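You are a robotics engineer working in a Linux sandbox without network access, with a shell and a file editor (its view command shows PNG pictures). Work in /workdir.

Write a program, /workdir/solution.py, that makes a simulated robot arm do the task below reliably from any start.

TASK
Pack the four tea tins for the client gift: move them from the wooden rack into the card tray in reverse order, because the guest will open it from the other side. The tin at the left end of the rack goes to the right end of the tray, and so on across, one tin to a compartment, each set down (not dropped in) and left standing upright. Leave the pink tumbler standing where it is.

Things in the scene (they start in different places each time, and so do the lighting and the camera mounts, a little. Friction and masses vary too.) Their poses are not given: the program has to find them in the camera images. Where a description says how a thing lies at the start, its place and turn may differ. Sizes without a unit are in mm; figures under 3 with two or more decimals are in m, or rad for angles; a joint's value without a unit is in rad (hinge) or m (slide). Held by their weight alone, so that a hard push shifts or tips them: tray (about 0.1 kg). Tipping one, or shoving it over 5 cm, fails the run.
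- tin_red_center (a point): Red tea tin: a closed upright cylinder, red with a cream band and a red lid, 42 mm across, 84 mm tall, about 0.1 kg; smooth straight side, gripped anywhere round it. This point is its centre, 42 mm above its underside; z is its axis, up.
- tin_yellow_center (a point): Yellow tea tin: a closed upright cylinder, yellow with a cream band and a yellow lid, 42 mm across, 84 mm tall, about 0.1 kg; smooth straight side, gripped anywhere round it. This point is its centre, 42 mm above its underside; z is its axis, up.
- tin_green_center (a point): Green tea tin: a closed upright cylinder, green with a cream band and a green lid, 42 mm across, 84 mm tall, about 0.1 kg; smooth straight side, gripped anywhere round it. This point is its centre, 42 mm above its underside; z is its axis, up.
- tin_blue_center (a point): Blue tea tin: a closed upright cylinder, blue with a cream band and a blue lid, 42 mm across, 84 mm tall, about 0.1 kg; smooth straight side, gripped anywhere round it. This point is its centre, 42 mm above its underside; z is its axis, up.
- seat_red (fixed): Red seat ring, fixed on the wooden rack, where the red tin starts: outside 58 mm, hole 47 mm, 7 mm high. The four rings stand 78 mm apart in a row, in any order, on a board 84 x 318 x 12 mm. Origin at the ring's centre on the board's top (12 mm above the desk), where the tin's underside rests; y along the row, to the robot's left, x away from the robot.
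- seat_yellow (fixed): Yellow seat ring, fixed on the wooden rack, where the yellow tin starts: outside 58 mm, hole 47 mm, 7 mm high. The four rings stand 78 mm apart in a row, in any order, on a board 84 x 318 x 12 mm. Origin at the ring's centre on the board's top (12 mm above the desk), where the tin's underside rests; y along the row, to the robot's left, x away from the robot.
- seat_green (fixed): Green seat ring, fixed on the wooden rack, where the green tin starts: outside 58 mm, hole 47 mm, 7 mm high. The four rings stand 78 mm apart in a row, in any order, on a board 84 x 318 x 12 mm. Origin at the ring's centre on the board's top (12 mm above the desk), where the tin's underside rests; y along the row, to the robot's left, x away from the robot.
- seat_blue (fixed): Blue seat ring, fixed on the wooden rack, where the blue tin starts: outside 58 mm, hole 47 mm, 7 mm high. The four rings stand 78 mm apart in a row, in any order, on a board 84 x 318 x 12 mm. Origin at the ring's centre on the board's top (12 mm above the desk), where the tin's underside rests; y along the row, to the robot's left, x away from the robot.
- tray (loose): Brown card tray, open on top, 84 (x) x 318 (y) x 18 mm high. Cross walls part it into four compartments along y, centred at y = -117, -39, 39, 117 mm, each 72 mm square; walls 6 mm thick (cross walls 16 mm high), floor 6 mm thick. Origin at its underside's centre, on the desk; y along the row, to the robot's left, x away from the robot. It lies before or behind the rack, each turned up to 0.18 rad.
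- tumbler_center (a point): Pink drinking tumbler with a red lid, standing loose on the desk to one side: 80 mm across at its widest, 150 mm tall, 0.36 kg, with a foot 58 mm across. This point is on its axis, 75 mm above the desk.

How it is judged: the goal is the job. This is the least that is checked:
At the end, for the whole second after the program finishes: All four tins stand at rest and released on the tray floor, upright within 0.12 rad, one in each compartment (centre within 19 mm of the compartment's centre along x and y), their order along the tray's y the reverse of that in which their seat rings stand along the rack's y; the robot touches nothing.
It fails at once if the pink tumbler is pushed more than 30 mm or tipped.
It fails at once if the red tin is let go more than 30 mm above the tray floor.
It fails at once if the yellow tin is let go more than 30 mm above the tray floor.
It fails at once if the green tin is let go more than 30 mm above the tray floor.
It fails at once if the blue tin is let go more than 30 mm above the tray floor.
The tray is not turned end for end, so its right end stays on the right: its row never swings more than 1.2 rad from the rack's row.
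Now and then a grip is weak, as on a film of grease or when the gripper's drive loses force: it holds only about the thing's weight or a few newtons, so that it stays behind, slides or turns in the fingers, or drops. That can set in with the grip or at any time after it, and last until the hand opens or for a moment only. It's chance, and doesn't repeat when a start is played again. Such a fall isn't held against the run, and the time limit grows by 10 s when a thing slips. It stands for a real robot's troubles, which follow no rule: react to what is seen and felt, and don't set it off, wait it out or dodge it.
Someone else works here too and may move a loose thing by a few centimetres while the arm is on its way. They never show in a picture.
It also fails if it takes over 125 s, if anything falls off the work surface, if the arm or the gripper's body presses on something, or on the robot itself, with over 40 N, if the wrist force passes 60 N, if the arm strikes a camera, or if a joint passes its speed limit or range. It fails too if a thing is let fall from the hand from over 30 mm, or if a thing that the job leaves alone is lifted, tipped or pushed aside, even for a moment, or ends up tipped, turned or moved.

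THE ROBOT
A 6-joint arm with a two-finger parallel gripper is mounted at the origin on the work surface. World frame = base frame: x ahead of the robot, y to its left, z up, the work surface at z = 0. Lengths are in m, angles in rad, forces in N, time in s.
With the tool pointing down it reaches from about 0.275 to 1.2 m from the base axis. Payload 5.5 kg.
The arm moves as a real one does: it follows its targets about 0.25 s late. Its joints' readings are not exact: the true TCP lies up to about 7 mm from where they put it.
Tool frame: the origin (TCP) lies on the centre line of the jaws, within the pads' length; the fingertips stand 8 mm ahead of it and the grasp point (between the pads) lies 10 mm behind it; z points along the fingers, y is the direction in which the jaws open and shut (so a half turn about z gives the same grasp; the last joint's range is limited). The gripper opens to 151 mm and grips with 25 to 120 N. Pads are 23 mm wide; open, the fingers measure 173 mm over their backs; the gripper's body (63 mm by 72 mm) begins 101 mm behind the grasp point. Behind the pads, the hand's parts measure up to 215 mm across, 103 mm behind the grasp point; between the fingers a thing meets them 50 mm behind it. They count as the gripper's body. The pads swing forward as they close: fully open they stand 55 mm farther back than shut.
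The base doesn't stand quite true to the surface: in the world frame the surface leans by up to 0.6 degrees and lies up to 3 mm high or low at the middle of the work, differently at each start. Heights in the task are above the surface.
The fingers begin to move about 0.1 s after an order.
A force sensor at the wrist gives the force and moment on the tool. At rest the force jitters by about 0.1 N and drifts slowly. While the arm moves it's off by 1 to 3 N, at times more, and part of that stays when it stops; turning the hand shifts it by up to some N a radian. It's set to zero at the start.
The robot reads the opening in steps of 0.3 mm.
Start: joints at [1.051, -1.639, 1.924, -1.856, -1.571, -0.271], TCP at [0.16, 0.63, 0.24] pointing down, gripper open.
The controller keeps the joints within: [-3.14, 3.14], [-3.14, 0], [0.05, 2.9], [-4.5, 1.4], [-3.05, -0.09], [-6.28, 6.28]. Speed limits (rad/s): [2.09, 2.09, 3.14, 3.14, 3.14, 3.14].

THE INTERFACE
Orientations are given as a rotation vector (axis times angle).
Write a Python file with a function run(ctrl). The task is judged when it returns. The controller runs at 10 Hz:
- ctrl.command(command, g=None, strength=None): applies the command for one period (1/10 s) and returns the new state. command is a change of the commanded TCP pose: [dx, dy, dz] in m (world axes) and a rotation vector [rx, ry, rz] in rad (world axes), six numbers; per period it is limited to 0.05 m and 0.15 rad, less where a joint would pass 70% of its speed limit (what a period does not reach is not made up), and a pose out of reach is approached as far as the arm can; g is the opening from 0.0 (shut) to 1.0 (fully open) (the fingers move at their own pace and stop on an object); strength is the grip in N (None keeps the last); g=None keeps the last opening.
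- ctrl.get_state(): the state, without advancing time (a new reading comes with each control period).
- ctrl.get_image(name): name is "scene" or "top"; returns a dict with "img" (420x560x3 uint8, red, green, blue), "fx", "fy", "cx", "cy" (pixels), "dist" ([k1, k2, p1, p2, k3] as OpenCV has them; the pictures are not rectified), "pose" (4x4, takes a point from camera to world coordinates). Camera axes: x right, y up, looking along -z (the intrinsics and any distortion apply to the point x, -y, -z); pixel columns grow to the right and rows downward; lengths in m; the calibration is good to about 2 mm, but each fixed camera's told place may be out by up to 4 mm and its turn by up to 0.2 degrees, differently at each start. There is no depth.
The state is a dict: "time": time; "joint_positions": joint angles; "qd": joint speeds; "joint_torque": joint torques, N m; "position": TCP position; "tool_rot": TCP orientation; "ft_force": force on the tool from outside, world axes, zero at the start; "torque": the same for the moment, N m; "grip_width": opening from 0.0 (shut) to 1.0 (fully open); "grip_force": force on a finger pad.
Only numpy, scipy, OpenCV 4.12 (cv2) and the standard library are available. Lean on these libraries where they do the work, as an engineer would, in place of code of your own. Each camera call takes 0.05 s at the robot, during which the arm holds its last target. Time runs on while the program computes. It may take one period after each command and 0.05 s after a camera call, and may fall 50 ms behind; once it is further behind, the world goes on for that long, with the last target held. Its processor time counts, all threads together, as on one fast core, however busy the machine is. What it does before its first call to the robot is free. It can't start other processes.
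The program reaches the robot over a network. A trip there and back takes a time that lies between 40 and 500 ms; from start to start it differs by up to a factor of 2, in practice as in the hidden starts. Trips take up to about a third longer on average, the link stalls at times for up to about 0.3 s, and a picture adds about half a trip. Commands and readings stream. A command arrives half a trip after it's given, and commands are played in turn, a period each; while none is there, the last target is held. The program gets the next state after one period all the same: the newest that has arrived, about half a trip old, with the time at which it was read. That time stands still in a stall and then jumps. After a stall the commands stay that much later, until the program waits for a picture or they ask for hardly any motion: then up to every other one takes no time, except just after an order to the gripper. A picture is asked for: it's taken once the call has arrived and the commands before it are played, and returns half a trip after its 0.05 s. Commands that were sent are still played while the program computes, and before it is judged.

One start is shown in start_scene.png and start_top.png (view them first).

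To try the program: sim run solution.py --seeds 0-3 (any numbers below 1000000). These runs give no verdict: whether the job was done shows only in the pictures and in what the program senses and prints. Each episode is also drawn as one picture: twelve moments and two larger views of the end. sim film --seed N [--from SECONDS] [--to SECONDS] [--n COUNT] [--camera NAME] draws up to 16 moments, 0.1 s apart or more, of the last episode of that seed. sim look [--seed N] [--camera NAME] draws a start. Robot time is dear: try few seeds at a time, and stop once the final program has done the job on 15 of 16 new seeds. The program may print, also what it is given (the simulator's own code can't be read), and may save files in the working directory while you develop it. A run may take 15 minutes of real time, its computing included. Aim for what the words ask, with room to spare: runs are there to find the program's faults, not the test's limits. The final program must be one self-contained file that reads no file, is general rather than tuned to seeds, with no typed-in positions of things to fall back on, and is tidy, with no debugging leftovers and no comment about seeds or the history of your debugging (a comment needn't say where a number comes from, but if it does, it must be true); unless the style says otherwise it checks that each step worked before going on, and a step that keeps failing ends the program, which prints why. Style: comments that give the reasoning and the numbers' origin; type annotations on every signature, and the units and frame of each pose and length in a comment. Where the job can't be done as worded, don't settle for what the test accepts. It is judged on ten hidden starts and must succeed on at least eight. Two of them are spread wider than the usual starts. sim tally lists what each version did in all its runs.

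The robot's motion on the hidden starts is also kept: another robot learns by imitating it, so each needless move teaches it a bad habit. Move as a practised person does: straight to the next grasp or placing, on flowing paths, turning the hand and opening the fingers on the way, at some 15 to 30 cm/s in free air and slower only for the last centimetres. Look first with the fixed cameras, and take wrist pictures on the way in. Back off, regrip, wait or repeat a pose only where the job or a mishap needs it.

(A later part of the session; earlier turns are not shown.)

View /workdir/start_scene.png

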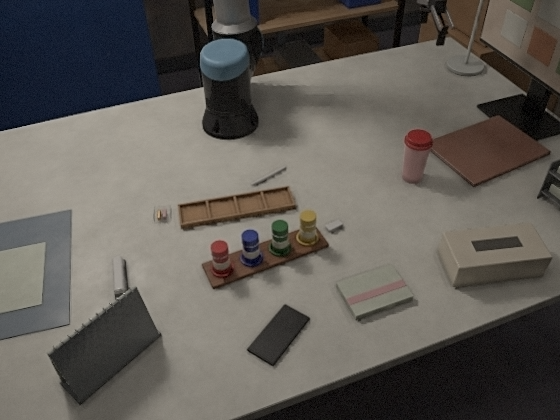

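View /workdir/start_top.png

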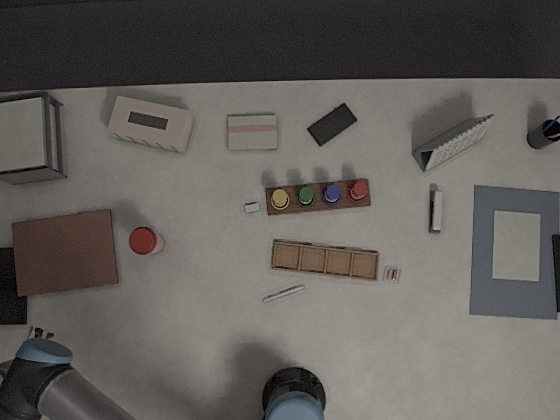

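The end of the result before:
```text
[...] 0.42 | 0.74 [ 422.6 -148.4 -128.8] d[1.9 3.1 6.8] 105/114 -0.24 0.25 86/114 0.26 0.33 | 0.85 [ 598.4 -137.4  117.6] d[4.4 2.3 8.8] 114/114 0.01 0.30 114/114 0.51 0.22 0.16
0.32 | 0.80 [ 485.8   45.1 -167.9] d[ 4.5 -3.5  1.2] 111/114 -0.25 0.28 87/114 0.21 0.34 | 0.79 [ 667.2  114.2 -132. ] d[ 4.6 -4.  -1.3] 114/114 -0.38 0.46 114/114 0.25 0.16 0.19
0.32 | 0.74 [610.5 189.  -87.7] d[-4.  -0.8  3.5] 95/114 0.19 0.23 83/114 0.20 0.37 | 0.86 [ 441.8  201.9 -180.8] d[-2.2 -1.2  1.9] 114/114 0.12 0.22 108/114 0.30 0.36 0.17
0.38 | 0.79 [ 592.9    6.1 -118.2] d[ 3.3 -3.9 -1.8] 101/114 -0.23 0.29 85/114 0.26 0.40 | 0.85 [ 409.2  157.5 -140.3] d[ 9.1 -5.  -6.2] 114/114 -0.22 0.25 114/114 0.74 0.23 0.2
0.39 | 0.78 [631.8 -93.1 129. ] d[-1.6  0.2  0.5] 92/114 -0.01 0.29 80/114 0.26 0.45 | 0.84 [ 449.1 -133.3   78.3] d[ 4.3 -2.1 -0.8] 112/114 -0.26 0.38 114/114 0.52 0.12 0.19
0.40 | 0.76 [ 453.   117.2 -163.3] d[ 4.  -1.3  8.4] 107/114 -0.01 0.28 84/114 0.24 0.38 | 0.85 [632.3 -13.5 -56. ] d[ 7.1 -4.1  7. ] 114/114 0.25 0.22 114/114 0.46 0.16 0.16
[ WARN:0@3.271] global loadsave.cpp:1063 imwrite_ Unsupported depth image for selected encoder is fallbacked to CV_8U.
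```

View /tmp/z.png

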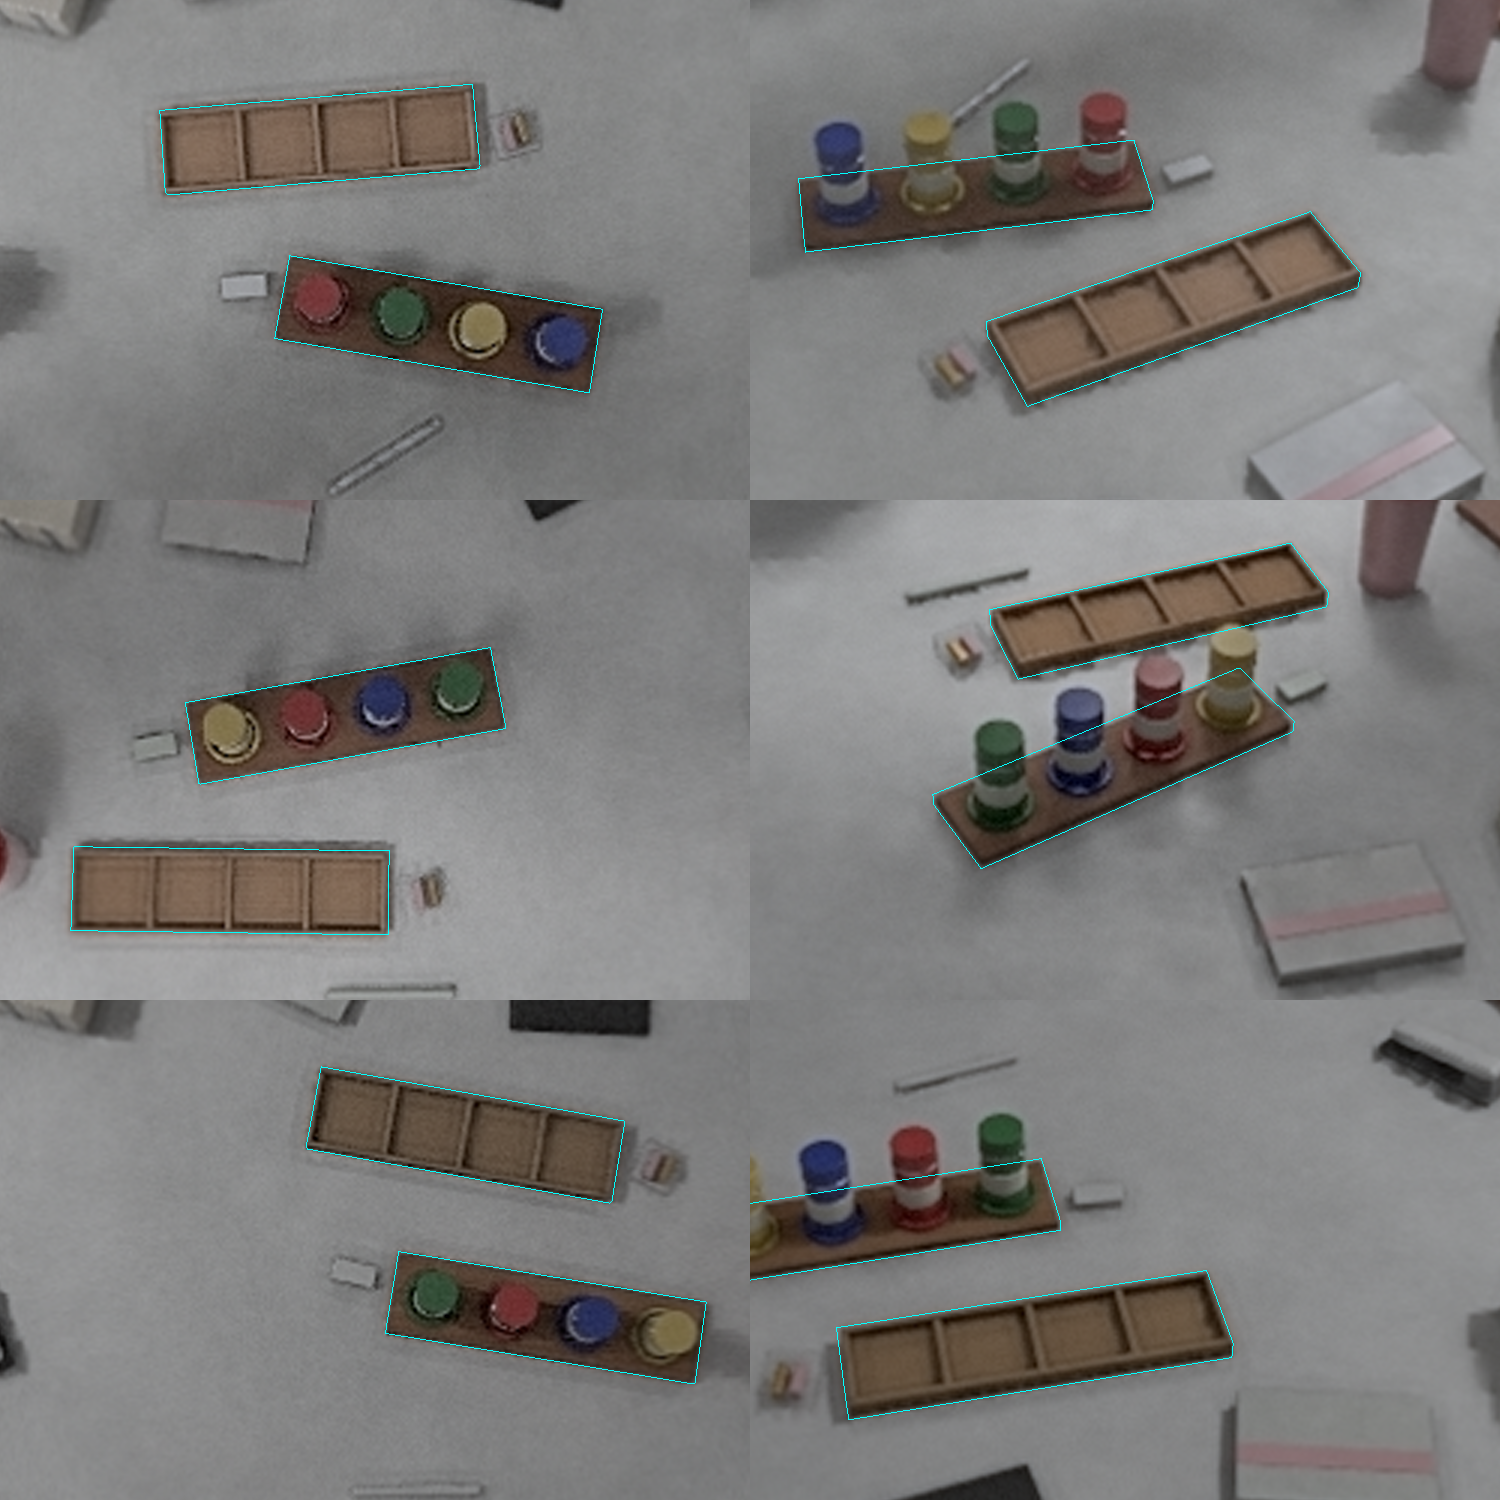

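```bash
cd /workdir; mkdir -p logs; cat vis.py > exp1.py; cat >> exp1.py <<'E'
import pickle,time
from scipy.spatial.transform import Rotation as Rot
def run(ctrl):
    log=[];pics=[]
    st=ctrl.get_state(); P=st['position'].copy(); R=Rot.from_rotvec(st['tool_rot'])
    def pic(tag):
        o=[ctrl.get_image(n) for n in('top','scene')]; pics.append((tag,ctrl.get_state(),P.copy(),o)); return o
    def cmd(p,r,g=None,s=None,tag=''):
        nonlocal P,R
        st=ctrl.command(np.r_[p-P,(r*R.inv()).as_rotvec()],g,s); P=p.copy();R=r
        log.append((tag,P.copy(),R.as_rotvec(),g,st)); return st
    def move(p,r=None,v=.2,g=None,tag=''):
        p=np.array(p);p0=P.copy();r0=R;r=R if r is None else r;w=(r*r0.inv()).as_rotvec()
        n=int(max(np.linalg.norm(p-p0)/v,np.linalg.norm(w)/.8)*15)+3
        for i in range(1,n+1):
            u=i/n;u=u*u*(3-2*u); cmd(p0+(p-p0)*u,Rot.from_rotvec(w*u)*r0,g,tag=tag)
    def wait(n,g=None,s=None,tag='wait'):
        for i in range(n): cmd(P,R,g,s,tag)
    o=pic('start'); V=[View(Camera(x),x['img']) for x in o]
    m=np.maximum.reduce([V[0].colour(c) for c in COLOURS+('brown',)]);B={}
    for k in range(2):
        sc,b=search_box(V[:1],[m],(.6,0),(.3,.45),np.arange(-.48,.5,.04),.015)
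        cv2.fillConvexPoly(m,cv2.convexHull(V[0].cam.project(b.world(b.corners())).astype(np.int32)),0)
        g=sum(sample(V[0].colour('green')+V[0].colour('blue'),V[0].cam.project(b.world(np.array([[0,y,.096] for y in SLOT_Y])))))
        b.h=RACK_H if g>1 else TRAY_H
        F=[fit_box([v],[v.colour('brown')],b)[0] for v in V]
        B[b.h]=Box(.75*F[0].x+.25*F[1].x,.5*(F[0].y+F[1].y),F[0].yaw,b.h)
    rack,tray=B[RACK_H],B[TRAY_H]; print(rack,tray)
    def down(a): return Rot.from_matrix(np.column_stack([[-np.sin(a),np.cos(a),0],[np.cos(a),np.sin(a),0],[0,0,-1]]))
    for i,a,S,off in ((0,0,25,0),(1,.5,40,0),(2,-.35,40,.006)):
        s=rack.world(np.array([off,SLOT_Y[i],0]));t=tray.world(np.array([0,SLOT_Y[3-i],0]))
        if i==0: move(s+[0,0,.22],down(a),.3,g=.55,tag='fly')
        move(s+[0,0,.125],down(a),g=.55,tag='fly'); wait(4); pic('above')
        move(s+[0,0,.062],tag='down'); wait(4); pic('around')
        wait(14,0.,S,'close'); pic('closed')
        move(s+[0,0,.18],tag='lift'); wait(5)
        move(t+[0,0,.18],tag='carry'); move(t+[0,0,.101],tag='lower'); wait(5); pic('hover')
        move(t+[0,0,.062],tag='lower'); wait(4)
        f0=ctrl.get_state()['ft_force'][2]
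        for k in range(25):
            st=cmd(P-[0,0,.0006],R,tag='touch')
            if st['ft_force'][2]-f0>4: break
        wait(6); wait(8,.55,tag='open'); pic('open'); move(t+[0,0,.125],tag='up')
    move(P+[0,0,.06]); wait(4); pic('end')
    pickle.dump((log,pics,rack.__dict__,tray.__dict__),open(f'/workdir/logs/e{time.time_ns()}.pkl','wb'))
E
sim run exp1.py --seeds 1; python3 - <<'E'
import pickle,glob,numpy as np,cv2
np.set_printoptions(precision=1,suppress=True,linewidth=200)
log,pics,_,_=pickle.load(open(sorted(glob.glob('logs/e*'))[-1],'rb'))
for k,(tag,P,R,g,s) in enumerate(log):
    if k<165 or tag in('close','touch','open') or (k>0 and 'touch' in [l[0] for l in log[k-6:k]]): print(f"{s['time']:.2f} {tag:6}",P*1e3,(s['position']-P)*1e3,s['ft_force'],(s['torque']*100),f"{s['grip_width']*151:.1f} {s['grip_force']:.1f}")
ims=[]
for tag,s,P,o in pics:
    if tag in('above','closed','hover'):
        ims.append(np.hstack([cv2.resize(o[0]['img'][130:310,150:350],None,fx=1.5,fy=1.5),cv2.resize(o[1]['img'][100:280,210:410],None,fx=1.5,fy=1.5)]))
cv2.imwrite('/tmp/z.png',np.vstack([np.hstack(ims[i:i+3]) for i in(0,3,6)])[...,::-1])
E
```

View /tmp/z.png

```text
seed 1: ran (54.39 s, 0.18 s of it while the program computed)
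  peaks (forces smoothed over 0.04 s; joint_speed as a share of its limit): {'wrist_N': 42.0, 'joint_speed': 0.25}
  printed:
    Box(x=np.float64(0.5737395816457791), y=np.float64(0.05622981345214827), yaw=np.float64(0.16081043469579315), h=0.012) Box(x=np.float64(0.39708814384580976), y=np.float64(0.17489725464704342), yaw=np.float64(-0.03338363954510817), h=0.018)
seed 1 drawn, picture: /workdir/pics/film_17_1.png
1 run
0.60 fly    [161.1 628.8 240. ] [-1.1  1.2  0.1] [-0.  -0.1  0. ] [ 0.2 -0.4  0.7] 150.9 0.0
0.69 fly    [164.2 625.2 239.8] [-4.1  4.8  0.2] [-0.1  0.  -0.1] [ 1.3  0.3 -0.2] 150.9 0.0
0.80 fly    [169.3 619.3 239.5] [-8.9 10.4  0.5] [-0.4  0.1 -0.1] [ 2.7  3.8 -0.3] 143.9 0.0
0.90 fly    [176.1 611.4 239.2] [-14.6  17.    0.7] [-0.4  0.8  0.1] [6.3 4.4 0.7] 131.0 0.0
1.00 fly    [184.5 601.6 238.8] [-20.6  24.    1.1] [-0.4  0.5  0.8] [7.2 5.9 0.5] 114.5 0.0
1.09 fly    [194.5 590.1 238.3] [-26.9  31.3   1.4] [-1.1  0.9  0.1] [ 6.1  6.  -1.1] 96.7 0.0
1.20 fly    [205.8 576.9 237.7] [-32.1  37.4   1.7] [-0.3  0.8 -0.3] [ 7.5  5.  -0.3] 83.0 0.0
1.28 fly    [218.4 562.3 237. ] [-38.6  45.1   2. ] [0.1 1.2 0.4] [6.4 5.3 0.2] 83.0 0.0
1.40 fly    [232.2 546.3 236.4] [-42.   49.2   2.2] [ 0.5  0.9 -0.3] [ 5.5  4.1 -0.7] 83.0 0.0
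1.47 fly    [246.9 529.3 235.6] [-49.9  58.5   2.7] [ 0.2  1.5 -1.1] [ 5.2  3.8 -0.1] 83.0 0.0
1.57 fly    [262.5 511.2 234.8] [-54.   63.6   2.9] [-0.3  1.3 -0.5] [ 3.7  3.1 -0.1] 83.0 0.0
1.70 fly    [278.8 492.3 234. ] [-53.3  62.9   2.9] [-1.2 -0.2 -0.5] [ 4.2  3.1 -0.1] 83.0 0.0
1.80 fly    [295.6 472.7 233.1] [-56.   66.4   3.1] [-1.3  1.7  1.3] [2.3 3.1 0.9] 83.0 0.0
1.90 fly    [313.  452.5 232.3] [-58.3  69.3   3.2] [0.3 1.  1.4] [ 2.9  3.3 -0.2] 83.0 0.0
2.00 fly    [330.7 432.  231.4] [-60.2  71.8   3.4] [-0.   0.8 -0.5] [ 3.1  1.2 -0. ] 83.0 0.0
2.08 fly    [348.6 411.3 230.5] [-64.4  76.7   3.6] [ 1.2  1.7 -0.1] [ 0.5  2.6 -0.1] 83.0 0.0
2.20 fly    [366.5 390.4 229.5] [-62.7  74.9   3.4] [ 1.4  1.5 -1.7] [-1.6 -0.8 -0.7] 83.0 0.0
2.29 fly    [384.4 369.7 228.6] [-65.2  77.8   3.5] [1.5 1.2 1.1] [ 0.7  1.3 -0.1] 83.0 0.0
2.39 fly    [402.1 349.2 227.7] [-65.6  78.5   3.5] [0.8 1.3 1.2] [ 0.7  0.6 -0.3] 83.0 0.0
2.49 fly    [419.4 329.  226.9] [-65.5  78.4   3.5] [ 0.7  1.3 -0.1] [-0.4 -0.4  0.8] 83.0 0.0
2.60 fly    [436.3 309.4 226. ] [-63.3  75.9   3.3] [-0.7  1.4  0.6] [-1.2 -0.9  0.7] 83.0 0.0
2.70 fly    [452.6 290.5 225.2] [-62.   74.4   3.3] [ 0.2 -1.   1.2] [-1.6 -1.3  0.4] 83.0 0.0
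2.79 fly    [468.2 272.5 224.4] [-61.7  74.    3.2] [-0.2  0.5  1.8] [-2.8 -1.9  0.8] 83.0 0.0
2.89 fly    [482.9 255.4 223.7] [-59.3  71.3   3.1] [-0.6  1.1  0.3] [-2.5 -2.2  0.3] 83.0 0.0
2.99 fly    [496.6 239.5 223. ] [-56.5  67.9   3. ] [-1.  -0.1 -0.5] [-3.9 -3.1  0.1] 83.0 0.0
3.10 fly    [509.2 224.8 222.3] [-52.   62.5   2.7] [ 0.1 -0.2 -0.6] [-4.  -3.7  1.2] 83.0 0.0
3.20 fly    [520.6 211.7 221.7] [-48.2  57.9   2.5] [ 1.7  0.  -1.6] [-4.4 -4.6  0.1] 83.0 0.0
3.29 fly    [530.6 200.1 221.2] [-45.2  54.2   2.4] [ 0.9  1.1 -1. ] [-4.6 -4.   0.4] 83.0 0.0
3.39 fly    [539.  190.3 220.8] [-40.4  48.4   2.1] [ 0.7 -0.8 -0.1] [-5.2 -4.9  0.5] 83.0 0.0
3.49 fly    [545.8 182.4 220.5] [-35.1  42.    1.9] [ 0.3 -0.5 -1.4] [-7.4 -4.3 -0.3] 83.0 0.0
3.59 fly    [550.8 176.6 220.2] [-29.3  35.1   1.6] [ 0.2  0.1 -1.6] [-6.5 -5.5  0.2] 83.0 0.0
3.69 fly    [553.9 173.  220.1] [-23.   27.5   1.2] [-0.5 -0.3 -1.2] [-7.6 -4.9  0.4] 83.0 0.0
3.78 fly    [555.  171.7 220. ] [-16.7  20.1   1. ] [0.9 1.  0.1] [-7.3 -5.8 -0.3] 83.0 0.0
3.90 fly    [555.  171.7 217.3] [-9.5 11.4  3.2] [-0.4  0.1 -0.2] [-8.4 -7.9 -0.2] 83.0 0.0
3.99 fly    [555.  171.7 210.1] [-5.5  6.6 10.2] [-0.6  0.1 -0.2] [-7.9 -6.9  0.3] 83.0 0.0
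4.08 fly    [555.  171.7 199.5] [-2.9  3.6 20.3] [ 0.2  0.3 -0.1] [-7.4 -4.2  0.3] 83.0 0.0
4.19 fly    [555.  171.7 186.6] [-1.2  1.6 31. ] [-0.  -0.1  0.3] [-4.8 -4.  -0.4] 83.0 0.0
4.30 fly    [555.  171.7 172.5] [-0.4  0.7 39.5] [0.7 0.5 0.6] [-2.6 -1.4  0.5] 83.0 0.0
4.39 fly    [555.  171.7 158.4] [-0.   0.4 46.2] [-0.1  0.2  1.7] [-2.6 -1.2  0.1] 83.0 0.0
4.49 fly    [555.  171.7 145.5] [ 0.2  0.2 48.6] [0.2 0.9 1. ] [-2.1 -0.9 -0.7] 83.0 0.0
4.59 fly    [555.  171.7 134.9] [ 0.4  0.1 47.1] [ 0.3 -0.4  1.1] [-1.6 -0.7  0.1] 83.0 0.0
4.69 fly    [555.  171.7 127.7] [ 0.4  0.  41.3] [ 1.1 -0.8 -0.8] [-1.2 -1.8 -0.8] 83.0 0.0
4.80 fly    [555.  171.7 125. ] [ 0.3 -0.  30.3] [0.3 0.2 0.3] [-1.  -1.3 -1.1] 83.0 0.0
4.88 wait   [555.  171.7 125. ] [ 0.3 -0.  21.2] [ 0.5 -0.2  0. ] [-1.7 -3.2 -0.7] 83.0 0.0
5.00 wait   [555.  171.7 125. ] [ 0.1 -0.  11. ] [-0.4 -0.4  0.1] [-1.8 -1.2  0.3] 83.0 0.0
5.10 wait   [555.  171.7 125. ] [-0.  -0.   5.6] [ 0.2  0.8 -0.4] [-0.6 -0.5 -0.4] 83.0 0.0
5.19 wait   [555.  171.7 125. ] [-0.1  0.   2.9] [0.3 0.4 0.6] [-0.2 -0.7 -0.2] 83.0 0.0
5.76 down   [555.  171.7 121.5] [-0.  -0.   3.5] [0.  0.5 0.4] [-0.6 -1.5  0.2] 83.0 0.0
5.84 down   [555.  171.7 112.5] [-0.  -0.  12.5] [0.2 0.3 0.5] [-1.1 -0.4 -0.2] 83.0 0.0
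5.94 down   [555.  171.7 100.2] [ 0.1  0.  24.3] [-0.2  0.5  0.7] [-0.7 -0.1  0.3] 83.0 0.0
6.03 down   [555.  171.7  86.8] [ 0.2 -0.  35.6] [ 0.  -0.3  1.4] [-0.9 -2.1  0.6] 83.0 0.0
6.16 down   [555.  171.7  74.5] [ 0.3  0.  40.6] [0.6 0.7 0.2] [-1.1 -1.3 -0.3] 83.0 0.0
6.26 down   [555.  171.7  65.5] [ 0.3 -0.  40.2] [0.3 1.1 1.3] [-1.2 -0.8 -0.4] 83.0 0.0
6.35 down   [555.  171.7  62. ] [ 0.4 -0.  33.6] [-0.6  0.1 -0.5] [-1.4 -1.8  0.6] 83.0 0.0
6.45 wait   [555.  171.7  62. ] [ 0.3  0.  22.4] [ 0.9  0.3 -0.8] [-0.7 -2.6 -0.5] 83.0 0.0
6.55 wait   [555.  171.7  62. ] [ 0.2 -0.  13. ] [0.2 1.4 0.1] [-0.7 -2.3 -1.1] 83.0 0.0
6.64 wait   [555.  171.7  62. ] [-0. -0.  7.] [ 0.2  0.1 -0.3] [-1.5 -0.9 -0.6] 83.0 0.0
6.76 wait   [555.  171.7  62. ] [-0.1 -0.   3. ] [0.2 0.1 0.1] [-1.6 -0.7 -0.3] 83.0 0.0
7.33 close  [555.  171.7  62. ] [ 0. -0.  0.] [0.4 0.3 0.1] [-1.1 -1.3 -0.6] 83.0 0.0
7.44 close  [555.  171.7  62. ] [ 0. -0.  0.] [0.3 0.2 0.3] [-1.1 -0.6 -0.1] 83.0 0.0
7.54 close  [555.  171.7  62. ] [ 0. -0.  0.] [ 0.3  0.2 -0. ] [-1.2 -1.7 -0.1] 70.1 0.0
7.62 close  [555.  171.7  62. ] [-0. -0.  0.] [ 0.3  0.4 -0.1] [-1.8 -1.6 -0.7] 58.1 0.0
7.73 close  [555.  171.7  62. ] [ 0.9 -0.   0.5] [4.  0.4 2. ] [  13.5 -144.6    1.3] 41.1 27.0
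7.83 close  [555.  171.7  62. ] [ 0.9 -0.   0.6] [5.1 0.6 1.5] [  17.1 -199.2    2.8] 41.1 27.0
7.93 close  [555.  171.7  62. ] [0.9 0.  0.6] [5.2 0.8 1.6] [  16.3 -199.5    2.8] 41.1 27.0
8.03 close  [555.  171.7  62. ] [0.9 0.  0.6] [5.2 0.6 1.6] [  17.4 -199.4    3. ] 41.1 27.0
8.12 close  [555.  171.7  62. ] [ 0.9 -0.   0.6] [5.3 0.7 1.6] [  16.1 -199.6    3.1] 41.1 27.0
8.23 close  [555.  171.7  62. ] [0.9 0.  0.6] [5.2 0.8 1.5] [  16.2 -198.7    2.7] 41.1 27.0
8.34 close  [555.  171.7  62. ] [0.9 0.  0.6] [5.3 0.6 1.6] [  17.2 -198.1    2.2] 41.1 27.0
8.44 close  [555.  171.7  62. ] [ 0.9 -0.   0.6] [5.1 0.8 1.6] [  16.5 -198.5    3.1] 41.1 27.0
8.51 close  [555.  171.7  62. ] [ 0.9 -0.   0.6] [5.2 0.6 1.6] [  16.8 -198.6    2.5] 41.1 27.0
8.63 close  [555.  171.7  62. ] [ 0.9 -0.   0.6] [5.1 0.7 1.7] [  16.7 -198.9    2.7] 41.1 27.0
9.22 lift   [555.  171.7  64.7] [ 0.9 -0.  -2.2] [5.2 0.7 1.6] [  16.6 -198.7    2.4] 41.1 27.0
9.31 lift   [555.  171.7  72.3] [ 0.9  0.  -9.7] [5.4 0.8 0.8] [  16.7 -208.7    2.4] 41.1 27.0
9.43 lift   [555.  171.7  83.5] [  0.7   0.  -20.2] [ 6.1  1.3 -2.6] [  38.5 -256.8    3. ] 41.1 27.3
9.52 lift   [555.  171.7  97.5] [  0.6   0.  -31.7] [ 5.7  1.2 -2.6] [  40.2 -247.1    1.9] 41.1 27.3
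9.62 lift   [555.  171.7 113. ] [  0.1  -0.  -41.3] [-0.3 -0.2 -1.6] [-1.2  7.  -1.1] 41.1 26.5
9.72 lift   [555.  171.7 129. ] [ -0.1  -0.  -48.5] [ 0.5 -0.2 -2.3] [-1.1 -0.1 -0.3] 41.1 26.5
9.82 lift   [555.  171.7 144.5] [  0.   -0.  -53.3] [ 1.2 -0.  -0.9] [-0.7 -0.2  0.2] 41.1 26.5
9.90 lift   [555.  171.7 158.5] [  0.2  -0.  -56. ] [-0.2  0.  -2.1] [ 0.1 -0.8  1. ] 41.1 26.5
10.03 lift   [555.  171.7 169.7] [  0.4  -0.  -49. ] [ 0.6  0.1 -1.5] [ 0.2 -1.   0.4] 41.1 26.5
10.09 lift   [555.  171.7 177.3] [  0.4  -0.  -46.6] [ 1.3  0.3 -1.6] [-2.  -1.2 -0.7] 41.1 26.5
10.22 lift   [555.  171.7 180. ] [  0.5  -0.  -30.8] [ 0.6 -0.1 -0.6] [-1.9 -0.8  0.6] 41.1 26.5
10.32 wait   [555.  171.7 180. ] [  0.4   0.  -19.1] [ 1.1 -0.8 -0.3] [-1.6 -0.3 -0.1] 41.1 26.5
10.42 wait   [555.  171.7 180. ] [  0.4   0.  -11.2] [-0.1  0.1 -1.1] [-0.6 -1.2 -1.3] 41.1 26.5
10.52 wait   [555.  171.7 180. ] [ 0.2  0.  -5.7] [ 0.7 -0.2 -1.2] [-0.4 -1.6 -0.7] 41.1 26.5
10.62 wait   [555.  171.7 180. ] [ 0.1 -0.  -2.6] [ 1.   0.1 -2.1] [-2.2 -1.3 -0.1] 41.1 26.5
10.72 wait   [555.  171.7 180. ] [-0.   0.  -1.3] [ 0.2  0.1 -1.8] [-1.2 -0.7 -0.4] 41.1 26.5
10.81 carry  [553.4 170.6 180. ] [ 1.6  1.1 -0.8] [ 0.2  0.3 -1.6] [-1.7 -1.7 -0.8] 41.1 26.5
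10.92 carry  [548.8 167.4 180. ] [ 6.1  4.4 -0.4] [ 0.7  0.4 -1.6] [-0.7 -1.5 -0.1] 41.1 26.5
11.01 carry  [541.7 162.3 180. ] [12.9  9.2 -0.3] [ 0.6  0.4 -1.7] [ 2.  -5.6 -1.4] 41.1 26.5
11.12 carry  [532.3 155.8 180. ] [20.5 14.5 -0.2] [ 0.9  0.7 -2. ] [ 4.1 -9.  -0.6] 41.1 26.5
11.22 carry  [521.2 148.  180. ] [28.1 19.8 -0.1] [ 0.6  0.9 -1.4] [ 6.2 -9.8 -0.1] 41.1 26.5
11.32 carry  [508.8 139.2 180. ] [35.5 24.9 -0.1] [ 0.6  2.3 -1.1] [ 4.2 -7.2 -1.2] 41.1 26.5
11.43 carry  [495.3 129.7 180. ] [40.9 28.7 -0. ] [ 0.8  0.4 -2.4] [ 3.9 -8.1 -1. ] 41.1 26.5
11.51 carry  [481.2 119.9 180. ] [47.4 33.1  0.1] [ 1.2 -0.3 -2.3] [ 3.1 -7.9 -1.1] 41.1 26.5
11.62 carry  [467.  109.8 180. ] [49.9 34.7  0.2] [-0.9  0.  -1.8] [ 2.2 -6.7  0.6] 41.1 26.5
11.72 carry  [452.9  99.9 180. ] [51.8 35.9  0.3] [ 0.7 -1.1 -1.1] [ 1.5 -4.6  0.4] 41.1 26.5
11.82 carry  [439.4  90.5 180. ] [51.  35.2  0.5] [ 0.7  1.  -0.9] [ 1.  -3.3 -0.2] 41.1 26.5
11.92 carry  [426.9  81.7 180. ] [50.9 35.1  0.5] [ 0.6  0.9 -0.8] [-1.1 -1.6 -0.3] 41.1 26.5
12.01 carry  [415.8  73.9 180. ] [49.4 33.9  0.6] [ 2.1 -1.3 -1.8] [-2.4  0.2 -0. ] 41.1 26.5
12.12 carry  [406.5  67.3 180. ] [42.9 29.4  0.6] [ 1.1  0.5 -2.3] [-2.9  2.1  0.4] 41.1 26.5
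12.19 carry  [399.4  62.3 180. ] [41.5 28.4  0.6] [-0.8  1.1 -0.4] [-3.2  2.6  0.1] 41.1 26.5
12.31 carry  [394.8  59.1 180. ] [32.1 21.8  0.5] [ 0.7  0.  -1.5] [-5.8  4.  -0.5] 41.1 26.5
12.42 carry  [393.2  58.  180. ] [22.5 15.2  0.4] [-0.7 -0.4 -0.2] [-6.3  6.1 -0. ] 41.1 26.5
12.52 lower  [393.2  58.  176.6] [14.   9.4  3.6] [-0.9  0.3  0.5] [-6.8  8.   0.4] 41.1 26.5
12.62 lower  [393.2  58.  167.7] [ 7.8  5.2 12.5] [ 0.1  0.3 -0.8] [-7.4  9.2  0.6] 41.1 26.5
12.72 lower  [393.2  58.  155. ] [ 3.8  2.5 24.3] [-0.6 -0.4 -0.4] [-5.7  5.9 -0.3] 41.1 26.5
12.81 lower  [393.2  58.  140.5] [ 2.2  1.3 36.6] [-0.2  0.4 -0.9] [-4.6  4.4  0.2] 41.1 26.5
12.92 lower  [393.2  58.  126. ] [ 1.1  0.6 44.7] [1.  0.4 0.2] [-3.1  1.4 -0.9] 41.1 26.5
13.02 lower  [393.2  58.  113.3] [ 0.7  0.2 47.9] [-0.4 -0.7 -0.3] [-1.4  0.4  0.4] 41.1 26.5
13.10 lower  [393.2  58.  104.4] [ 0.6  0.  47.1] [-0.5  1.3 -0.8] [-2.1 -0.3  0.2] 41.1 26.5
13.20 lower  [393.2  58.  101. ] [ 0.5 -0.1 37.7] [-0.1  0.5 -0.3] [-1.5  0.7 -0.4] 41.1 26.5
13.32 wait   [393.2  58.  101. ] [ 0.3 -0.1 23.2] [ 1.2  1.4 -2. ] [-1.4 -1.3 -0.1] 41.1 26.5
13.43 wait   [393.2  58.  101. ] [ 0.2 -0.  12.6] [ 0.5 -0.3 -2.4] [-1.6 -2.3 -0.4] 41.1 26.5
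13.50 wait   [393.2  58.  101. ] [-0.   0.   7.6] [-0.2  0.6 -1.8] [-0.6 -0.8 -0.7] 41.1 26.5
13.62 wait   [393.2  58.  101. ] [-0.1  0.   3. ] [ 0.4  0.1 -1.8] [-2.   0.   0.3] 41.1 26.5
13.72 wait   [393.2  58.  101. ] [-0.1  0.   1.5] [-0.1  0.3 -1.9] [-2.2 -0.6 -0.1] 41.1 26.5
14.27 lower  [393.2  58.   96.9] [-0.1  0.   3.9] [ 0.3  0.5 -1.7] [-2.2 -1.5 -0.6] 41.1 26.5
14.37 lower  [393.2  58.   87.3] [-0.1  0.  13.6] [ 0.1  0.6 -1.4] [-0.8 -0.1  0.2] 41.1 26.5
14.44 lower  [393.2  58.   75.7] [-0.   0.  24.5] [-0.1  0.7 -1.8] [-2.   0.3  0.2] 41.1 26.5
14.57 lower  [393.2  58.   66.1] [ 0.1 -0.  29.8] [-0.2  1.2 -0.9] [-2.8 -0.9 -0.6] 41.1 26.5
14.67 lower  [393.2  58.   62. ] [ 0.2 -0.1 27.6] [ 0.5  0.3 -0.8] [-2.1 -0.4 -0.3] 41.1 26.5
14.77 wait   [393.2  58.   62. ] [ 0.2 -0.  19. ] [ 0.5  0.5 -2.1] [-2.  -1.1 -0.2] 41.1 26.5
14.88 wait   [393.2  58.   62. ] [-0.  -0.  10.5] [ 0.4  0.  -1.3] [-1.2 -1.4  0.3] 41.1 26.5
14.97 wait   [393.2  58.   62. ] [-0.1  0.   5.3] [ 0.2  0.  -1.6] [-1.2 -0.9 -0.4] 41.1 26.5
15.04 wait   [393.2  58.   62. ] [-0.2  0.1  3.2] [ 0.2 -0.1 -1.7] [-1.9 -0.7  0.6] 41.1 26.5
15.16 touch  [393.2  58.   61.4] [-0.2  0.   1.9] [-0.  -0.2 -1.3] [-1.4 -0.3 -0.3] 41.1 26.5
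15.28 touch  [393.2  58.   60.8] [-0.1  0.   1.7] [-0.   0.3 -1.7] [-1.8 -1.5 -0.3] 41.1 26.5
15.37 touch  [393.2  58.   60.2] [-0.1  0.   1.9] [ 0.3 -0.2 -1.3] [-1.9 -0.6 -0.1] 41.1 26.5
15.46 touch  [393.2  58.   59.6] [-0.1  0.   2. ] [ 0.2 -0.1 -1.4] [-1.3 -1.3 -0.6] 41.1 26.5
15.53 touch  [393.2  58.   59. ] [-0.1  0.   2.3] [ 0.2  0.1 -1.5] [-0.8 -0.5 -0. ] 41.1 26.5
15.68 touch  [393.2  58.   58.4] [-0.1  0.   2. ] [-0.1  0.1 -1.6] [-1.5 -0.7 -0.3] 41.1 26.5
15.75 touch  [393.2  58.   57.8] [-0.1  0.   2.2] [-0.1  0.4 -1.8] [-2.1  0.4  0.4] 41.1 26.5
15.88 touch  [393.2  58.   57.2] [-0.1  0.   2.1] [-0.2  0.  -1.6] [-1.1  0.2  0.3] 41.1 26.5
15.97 touch  [393.2  58.   56.6] [-0.1  0.   2.1] [-0.3  0.1 -1.4] [-1.2 -0.8  0.8] 41.1 26.5
16.06 touch  [393.2  58.   56. ] [-0.1  0.   2.2] [-0.4 -0.2 -1.7] [-2.1 -0.8 -0.3] 41.1 26.5
16.17 touch  [393.2  58.   55.4] [-0.1  0.   2.1] [-0.3  0.3 -1.2] [-1.5  0.8 -0.5] 41.1 26.5
16.27 touch  [393.2  58.   54.8] [ 0.  -0.   2.3] [-2.4  1.1  7.5] [ 19.2 108.4  -3.1] 41.1 26.6
16.38 wait   [393.2  58.   54.8] [ 0.5 -0.1  2.1] [-2.   1.3 11.9] [43.8 98.1 -3. ] 41.1 26.1
16.45 wait   [393.2  58.   54.8] [ 0.7 -0.2  1.8] [-3.5  2.3 16.4] [ 75.4 168.   -3.9] 41.1 25.9
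16.56 wait   [393.2  58.   54.8] [ 1.  -0.2  1.6] [-3.   3.3 19.6] [110.5 144.6  -3.9] 41.1 26.0
16.67 wait   [393.2  58.   54.8] [ 1.3 -0.3  1.5] [-4.5  3.7 24.6] [122.7 220.7  -5. ] 41.1 26.3
16.77 wait   [393.2  58.   54.8] [ 1.3 -0.3  1.5] [-4.8  3.8 25.6] [129.3 228.4  -5.7] 41.1 26.3
16.86 wait   [393.2  58.   54.8] [ 1.4 -0.3  1.5] [-4.4  3.7 25.5] [120.  218.1  -5.1] 41.1 26.4
16.95 open   [393.2  58.   54.8] [ 1.4 -0.3  1.5] [-5.2  3.8 26.8] [128.9 246.   -5.3] 41.1 26.4
17.07 open   [393.2  58.   54.8] [ 1.4 -0.3  1.4] [-5.3  3.9 27.1] [131.1 256.9  -5.6] 41.1 26.5
17.17 open   [393.2  58.   54.8] [ 0.8 -0.2  0.8] [-0.1  0.8  0.1] [-0.3  5.5 -0.3] 47.5 0.0
17.27 open   [393.2  58.   54.8] [ 0.1 -0.   0.1] [-0.   0.4  0.1] [-1.6  1.2 -0.1] 63.4 0.0
17.37 open   [393.2  58.   54.8] [-0. -0.  0.] [0.1 0.4 0.3] [-2.1 -0.9  0.4] 79.6 0.0
17.47 open   [393.2  58.   54.8] [ 0. -0.  0.] [0.  0.5 0.2] [-1.  -1.6  0.6] 83.0 0.0
17.52 open   [393.2  58.   54.8] [ 0. -0.  0.] [0.1 0.5 0.2] [-1.5 -0.8  0.9] 83.0 0.0
17.66 open   [393.2  58.   54.8] [ 0. -0.  0.] [0.  0.5 0.1] [-1.5 -1.7 -0.3] 83.0 0.0
18.24 up     [393.2  58.   57.8] [ 0. -0. -3.] [0.1 0.6 0.3] [-1.6 -0.7 -0.3] 83.0 0.0
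18.37 up     [393.2  58.   65.8] [ -0.    0.  -10.9] [0.2 0.5 0.1] [-1.4 -1.  -0.2] 83.0 0.0
18.47 up     [393.2  58.   77. ] [ -0.1   0.  -21.3] [-0.1  0.3  0. ] [-2.2 -0.2  0.3] 83.0 0.0
18.53 up     [393.2  58.   89.9] [ -0.1   0.  -32.5] [-0.4  0.3  0.3] [-2.7  0.4 -0.3] 83.0 0.0
18.64 up     [393.2  58.  102.8] [ -0.1   0.  -39.8] [ 0.4 -0.1 -0.1] [-2.6 -1.6 -0.3] 83.0 0.0
18.75 up     [393.2  58.  114. ] [  0.1  -0.  -42. ] [ 0.1 -0.1  0.5] [-3.  -1.7 -0.6] 83.0 0.0
18.87 up     [393.2  58.  122. ] [  0.2  -0.1 -37.5] [0.1 0.1 1.1] [-2.6 -2.  -0.9] 83.0 0.0
18.96 up     [393.2  58.  125. ] [  0.4  -0.1 -30. ] [ 0.3  0.2 -0.2] [-2.9 -1.1 -0.6] 83.0 0.0
19.06 fly    [395.1  58.4 125. ] [ -1.5  -0.6 -19.3] [-0.3 -0.2 -0.4] [-2.4 -1.2 -0.5] 83.0 0.0
19.17 fly    [400.7  59.5 125. ] [ -7.   -1.7 -10.3] [-0.6 -0.9  0.8] [-2.4  1.1  0. ] 83.0 0.0
19.27 fly    [409.3  61.4 125. ] [-15.2  -3.3  -5.2] [ 0.5 -0.2 -0. ] [-3.4  5.2 -0.3] 83.0 0.0
19.36 fly    [420.4  63.7 125. ] [-24.6  -5.3  -2.7] [ 0.2  0.1 -0.3] [-4.1  6.8 -1.2] 83.0 0.0
23.03 close  [567.5  94.7  62. ] [-0.  -0.   0.1] [0.3 0.7 0.3] [-0.6 -1.  -0.8] 83.0 0.0
23.12 close  [567.5  94.7  62. ] [ 0. -0.  0.] [0.4 0.7 0.4] [-0.5 -1.5 -0.3] 83.0 0.0
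23.25 close  [567.5  94.7  62. ] [-0. -0.  0.] [0.3 0.7 0.3] [-1.8 -3.  -0.5] 70.1 0.0
23.35 close  [567.5  94.7  62. ] [ 0. -0.  0.] [0.3 0.7 0.3] [-1.  -1.7 -1. ] 53.9 0.0
23.44 close  [567.5  94.7  62. ] [ 0.1 -0.   0.1] [-2.3  0.6  9.6] [-10.2  89.   -2.6] 40.8 39.8
23.53 close  [567.5  94.7  62. ] [ 0.4 -0.1  0.3] [0.7 0.7 4. ] [-10.5 -12.5   0.4] 40.5 41.3
23.64 close  [567.5  94.7  62. ] [ 0.4 -0.1  0.3] [0.7 0.7 4.1] [-11.  -12.2  -0.2] 40.5 41.3
23.73 close  [567.5  94.7  62. ] [ 0.4 -0.1  0.3] [0.8 0.8 4. ] [ -9.8 -11.9  -0.8] 40.5 41.3
23.85 close  [567.5  94.7  62. ] [ 0.4 -0.1  0.3] [0.8 0.7 4.1] [ -9.8 -11.8  -0.5] 40.5 41.3
23.95 close  [567.5  94.7  62. ] [ 0.4 -0.1  0.3] [0.8 0.9 4.1] [ -9.8 -12.5  -0.4] 40.5 41.3
24.05 close  [567.5  94.7  62. ] [ 0.4 -0.1  0.3] [0.7 0.8 4.1] [ -9.8 -12.8   0.3] 40.5 41.3
24.15 close  [567.5  94.7  62. ] [ 0.4 -0.1  0.3] [0.8 0.7 4. ] [ -9.9 -12.2  -0.8] 40.5 41.3
24.24 close  [567.5  94.7  62. ] [ 0.4 -0.1  0.4] [0.7 0.7 4.1] [-10.2 -11.6  -0.7] 40.5 41.3
24.34 close  [567.5  94.7  62. ] [ 0.4 -0.1  0.3] [0.8 0.8 4.1] [-10.3 -11.9  -0.6] 40.5 41.3
30.82 touch  [395.8 135.9  61.4] [-0.1  0.   1.9] [ 0.3  0.1 -1. ] [-1.2 -0.4 -1.1] 40.5 40.9
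30.91 touch  [395.8 135.9  60.8] [-0.1  0.   1.8] [ 0.7  0.4 -1. ] [-1.2 -0.9 -1.3] 40.5 40.9
30.99 touch  [395.8 135.9  60.2] [-0.1  0.   2. ] [ 0.7  0.1 -1. ] [-1.5 -0.3 -1.2] 40.5 40.9
31.12 touch  [395.8 135.9  59.6] [-0.1  0.   2.1] [ 0.5  0.4 -1.2] [-1.3 -0.5 -0.5] 40.5 40.9
31.22 touch  [395.8 135.9  59. ] [-0.1  0.   2.1] [ 0.2  0.5 -0.8] [-0.9 -0.5 -0.3] 40.5 40.9
31.32 touch  [395.8 135.9  58.4] [-0.1  0.   2.2] [ 0.2  0.4 -0.9] [-0.9 -0.2  0.5] 40.5 40.9
31.42 touch  [395.8 135.9  57.8] [-0.1  0.   2.2] [ 0.4  0.1 -0.7] [-0.3 -1.3 -0.3] 40.5 40.9
31.52 touch  [395.8 135.9  57.2] [-0.1  0.   2.1] [ 0.3  0.3 -1.2] [-1.  -0.8 -0.8] 40.5 40.9
31.62 touch  [395.8 135.9  56.6] [-0.1  0.   2.2] [ 0.   0.4 -1.1] [-0.4  0.3 -0.5] 40.5 40.9
31.72 touch  [395.8 135.9  56. ] [-0.1  0.   2.2] [-0.2  0.2 -0.9] [-1.4 -0.2  0.1] 40.5 40.9
31.82 touch  [395.8 135.9  55.4] [-0.1  0.   2.2] [-0.3  0.4 -0.8] [-1.8 -0.5  0.1] 40.5 40.9
31.93 touch  [395.8 135.9  54.8] [ 0.1 -0.   2.3] [-2.   0.5  7.6] [-5.6 89.3 -1. ] 40.5 41.7
32.02 wait   [395.8 135.9  54.8] [ 0.6 -0.1  2.2] [-4.4  0.8 17.2] [ -8.4 188.1  -3. ] 40.5 42.6
32.11 wait   [395.8 135.9  54.8] [ 1.  -0.1  2.1] [-6.1  0.9 24.9] [-11.7 267.   -3.8] 40.5 43.4
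32.23 wait   [395.8 135.9  54.8] [ 1.6 -0.2  2.1] [-8.1  0.8 32. ] [-15.  339.7  -4.5] 40.5 44.1
32.32 wait   [395.8 135.9  54.8] [ 1.8 -0.2  2. ] [-8.7  0.9 35. ] [-16.  368.2  -4.9] 40.5 44.3
32.42 wait   [395.8 135.9  54.8] [ 1.9 -0.2  2. ] [-8.9  1.2 36.6] [-16.7 385.4  -5.2] 40.5 44.5
32.52 wait   [395.8 135.9  54.8] [ 2.  -0.2  2. ] [-9.2  1.1 37.7] [-18.2 402.1  -5.7] 40.5 44.6
32.60 open   [395.8 135.9  54.8] [ 2.  -0.3  2. ] [-9.8  1.1 38.3] [-18.2 419.8  -6.2] 40.5 44.7
32.73 open   [395.8 135.9  54.8] [ 2.  -0.3  2. ] [-10.1   1.1  38.9] [-19.  432.2  -6.3] 40.5 44.7
32.82 open   [395.8 135.9  54.8] [ 0.9 -0.1  0.9] [-0.1  1.  -0.9] [-0.9  8.1 -0.4] 48.3 0.0
32.92 open   [395.8 135.9  54.8] [ 0.  -0.   0.1] [0.4 0.3 0.3] [-1.3  0.6 -0.4] 65.7 0.0
33.02 open   [395.8 135.9  54.8] [ 0. -0.  0.] [0.3 0.4 0.3] [-1.9 -0.2 -0.2] 81.6 0.0
33.12 open   [395.8 135.9  54.8] [-0.  0.  0.] [0.2 0.4 0.1] [-1.5 -1.9 -0.3] 83.0 0.0
33.23 open   [395.8 135.9  54.8] [-0. -0. -0.] [0.2 0.3 0.2] [-1.6 -1.2 -0.6] 83.0 0.0
33.33 open   [395.8 135.9  54.8] [ 0. -0.  0.] [0.3 0.4 0.2] [-2.1 -0.8 -0.6] 83.0 0.0
38.92 close  [585.9  18.7  62. ] [-0.  -0.   0.1] [0.2 0.3 0.3] [-1.2 -1.8  0.5] 83.0 0.0
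38.92 close  [585.9  18.7  62. ] [-0.  -0.   0.1] [0.2 0.3 0.3] [-1.2 -1.8  0.5] 83.0 0.0
39.20 close  [585.9  18.7  62. ] [-0. -0.  0.] [0.2 0.2 0.3] [-1.9 -2.1 -0.7] 83.0 0.0
39.30 close  [585.9  18.7  62. ] [ 0. -0.  0.] [0.2 0.3 0.5] [-1.4 -2.  -0. ] 83.0 0.0
39.41 close  [585.9  18.7  62. ] [-0. -0. -0.] [0.3 0.3 0.2] [-1.8 -2.6  0.1] 72.6 0.0
39.50 close  [585.9  18.7  62. ] [-0. -0. -0.] [0.2 0.2 0.2] [-2.5 -2.7 -0.8] 58.1 0.0
39.61 close  [585.9  18.7  62. ] [ 0.1 -0.   0. ] [-7.1  2.4 31.9] [ 61.7 293.7  -4.9] 41.1 28.1
39.68 close  [585.9  18.7  62. ] [ 0.4 -0.1  0.3] [0.6 0.3 4. ] [-3.1 -7.3 -0.1] 40.5 41.2
39.81 close  [585.9  18.7  62. ] [ 0.4 -0.1  0.3] [0.5 0.3 4.2] [-3.2 -8.6 -0.1] 40.5 41.2
39.85 close  [585.9  18.7  62. ] [ 0.4 -0.1  0.3] [0.6 0.3 4.1] [-3.2 -8.5  1.1] 40.5 41.2
40.01 close  [585.9  18.7  62. ] [ 0.4 -0.1  0.3] [0.4 0.2 4.1] [-2.8 -8.5  0.4] 40.5 41.2
40.11 close  [585.9  18.7  62. ] [ 0.4 -0.1  0.3] [0.4 0.2 4.2] [-3.1 -8.4  0.3] 40.5 41.2
40.19 close  [585.9  18.7  62. ] [ 0.4 -0.1  0.3] [0.5 0.2 4.2] [-3.  -8.1  0.2] 40.5 41.2
40.29 close  [585.9  18.7  62. ] [ 0.4 -0.1  0.3] [0.4 0.2 4.2] [-3.1 -8.7  0.9] 40.5 41.2
47.46 touch  [398.4 213.9  61.4] [-0.1 -0.   2. ] [ 0.  -0.2 -0.5] [-0.  -0.8 -0.9] 40.5 40.9
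47.57 touch  [398.4 213.9  60.8] [-0.1 -0.   1.7] [ 0.2 -0.2 -0.9] [-0.7 -2.  -0.4] 40.5 40.9
47.66 touch  [398.4 213.9  60.2] [-0.1 -0.   1.9] [ 0.1 -0.3 -0.8] [-0.4 -1.3 -0. ] 40.5 40.9
47.74 touch  [398.4 213.9  59.6] [-0.1 -0.   2.1] [ 0.1  0.2 -0.7] [ 0.2 -2.  -0.2] 40.5 40.9
47.86 touch  [398.4 213.9  59. ] [-0.1 -0.   2.1] [ 0.3  0.1 -0.6] [ 0.1 -1.9  0.2] 40.5 40.9
47.97 touch  [398.4 213.9  58.4] [-0.1 -0.   2.1] [ 0.4  0.1 -0.9] [-0.4 -1.8  0. ] 40.5 40.9
48.08 touch  [398.4 213.9  57.8] [-0.1 -0.   2.1] [ 0.6 -0.2 -0.6] [ 0.4 -2.4  0.5] 40.5 40.9
48.17 touch  [398.4 213.9  57.2] [-0.1 -0.   2.1] [ 0.6  0.2 -0.8] [-0.  -1.3 -0.7] 40.5 40.9
48.26 touch  [398.4 213.9  56.6] [-0.1 -0.   2.2] [ 0.3  0.  -0.5] [ 0.3 -2.  -0.8] 40.5 40.9
48.37 touch  [398.4 213.9  56. ] [-0.1 -0.   2.1] [ 0.4  0.4 -0.7] [ 0.2 -0.9 -0.7] 40.5 40.9
48.47 touch  [398.4 213.9  55.4] [-0.1  0.   2.2] [ 0.4  0.2 -0.5] [-0.  -1.7 -0.7] 40.5 40.9
48.57 touch  [398.4 213.9  54.8] [0.2 0.  2.4] [-1.9 -0.7  9.8] [-15.1 108.   -0.4] 40.5 41.8
48.67 wait   [398.4 213.9  54.8] [0.7 0.1 2.3] [-4.5 -0.6 18.9] [-21.8 208.   -1.9] 40.5 42.7
48.77 wait   [398.4 213.9  54.8] [1.2 0.1 2.2] [-6.3 -0.4 28.9] [-30.7 315.2  -3.6] 40.5 43.7
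48.85 wait   [398.4 213.9  54.8] [1.5 0.2 2.1] [-7.5 -0.7 33.9] [-35.5 363.9  -5. ] 40.5 44.2
48.98 wait   [398.4 213.9  54.8] [1.8 0.2 2.1] [-8.4 -0.8 37.9] [-39.2 406.8  -6.4] 40.5 44.6
49.07 wait   [398.4 213.9  54.8] [2.  0.2 2.1] [-8.7 -1.2 39.3] [-41.1 422.   -6.7] 40.5 44.7
49.17 wait   [398.4 213.9  54.8] [2.  0.3 2.1] [-9.1 -0.9 40.2] [-41.5 437.3  -7.4] 40.5 44.8
49.27 open   [398.4 213.9  54.8] [2.1 0.2 2.1] [-9.5 -1.  41. ] [-43.5 456.1  -6.4] 40.5 44.9
49.38 open   [398.4 213.9  54.8] [2.  0.2 2. ] [-9.7 -1.  41.3] [-45.  463.8  -6.2] 40.5 44.9
49.47 open   [398.4 213.9  54.8] [1.2 0.1 1.2] [-0.4 -0.2 -0.3] [-0.7  6.4 -0.2] 46.9 0.0
49.57 open   [398.4 213.9  54.8] [ 0.1 -0.   0.1] [0.2 0.1 0.6] [-1.7  0.5 -0.8] 62.9 0.0
49.67 open   [398.4 213.9  54.8] [0. 0. 0.] [ 0.3 -0.   0.7] [-1.3 -0.4  0.1] 80.5 0.0
49.77 open   [398.4 213.9  54.8] [0. 0. 0.] [ 0.5 -0.1  0.5] [-0.9 -1.5 -0.3] 83.0 0.0
49.86 open   [398.4 213.9  54.8] [-0. -0. -0.] [ 0.4 -0.1  0.7] [-0.7 -1.8 -0.4] 83.0 0.0
49.97 open   [398.4 213.9  54.8] [ 0. -0.  0.] [0.4 0.  0.6] [-1.5 -2.2 -0. ] 83.0 0.0
```

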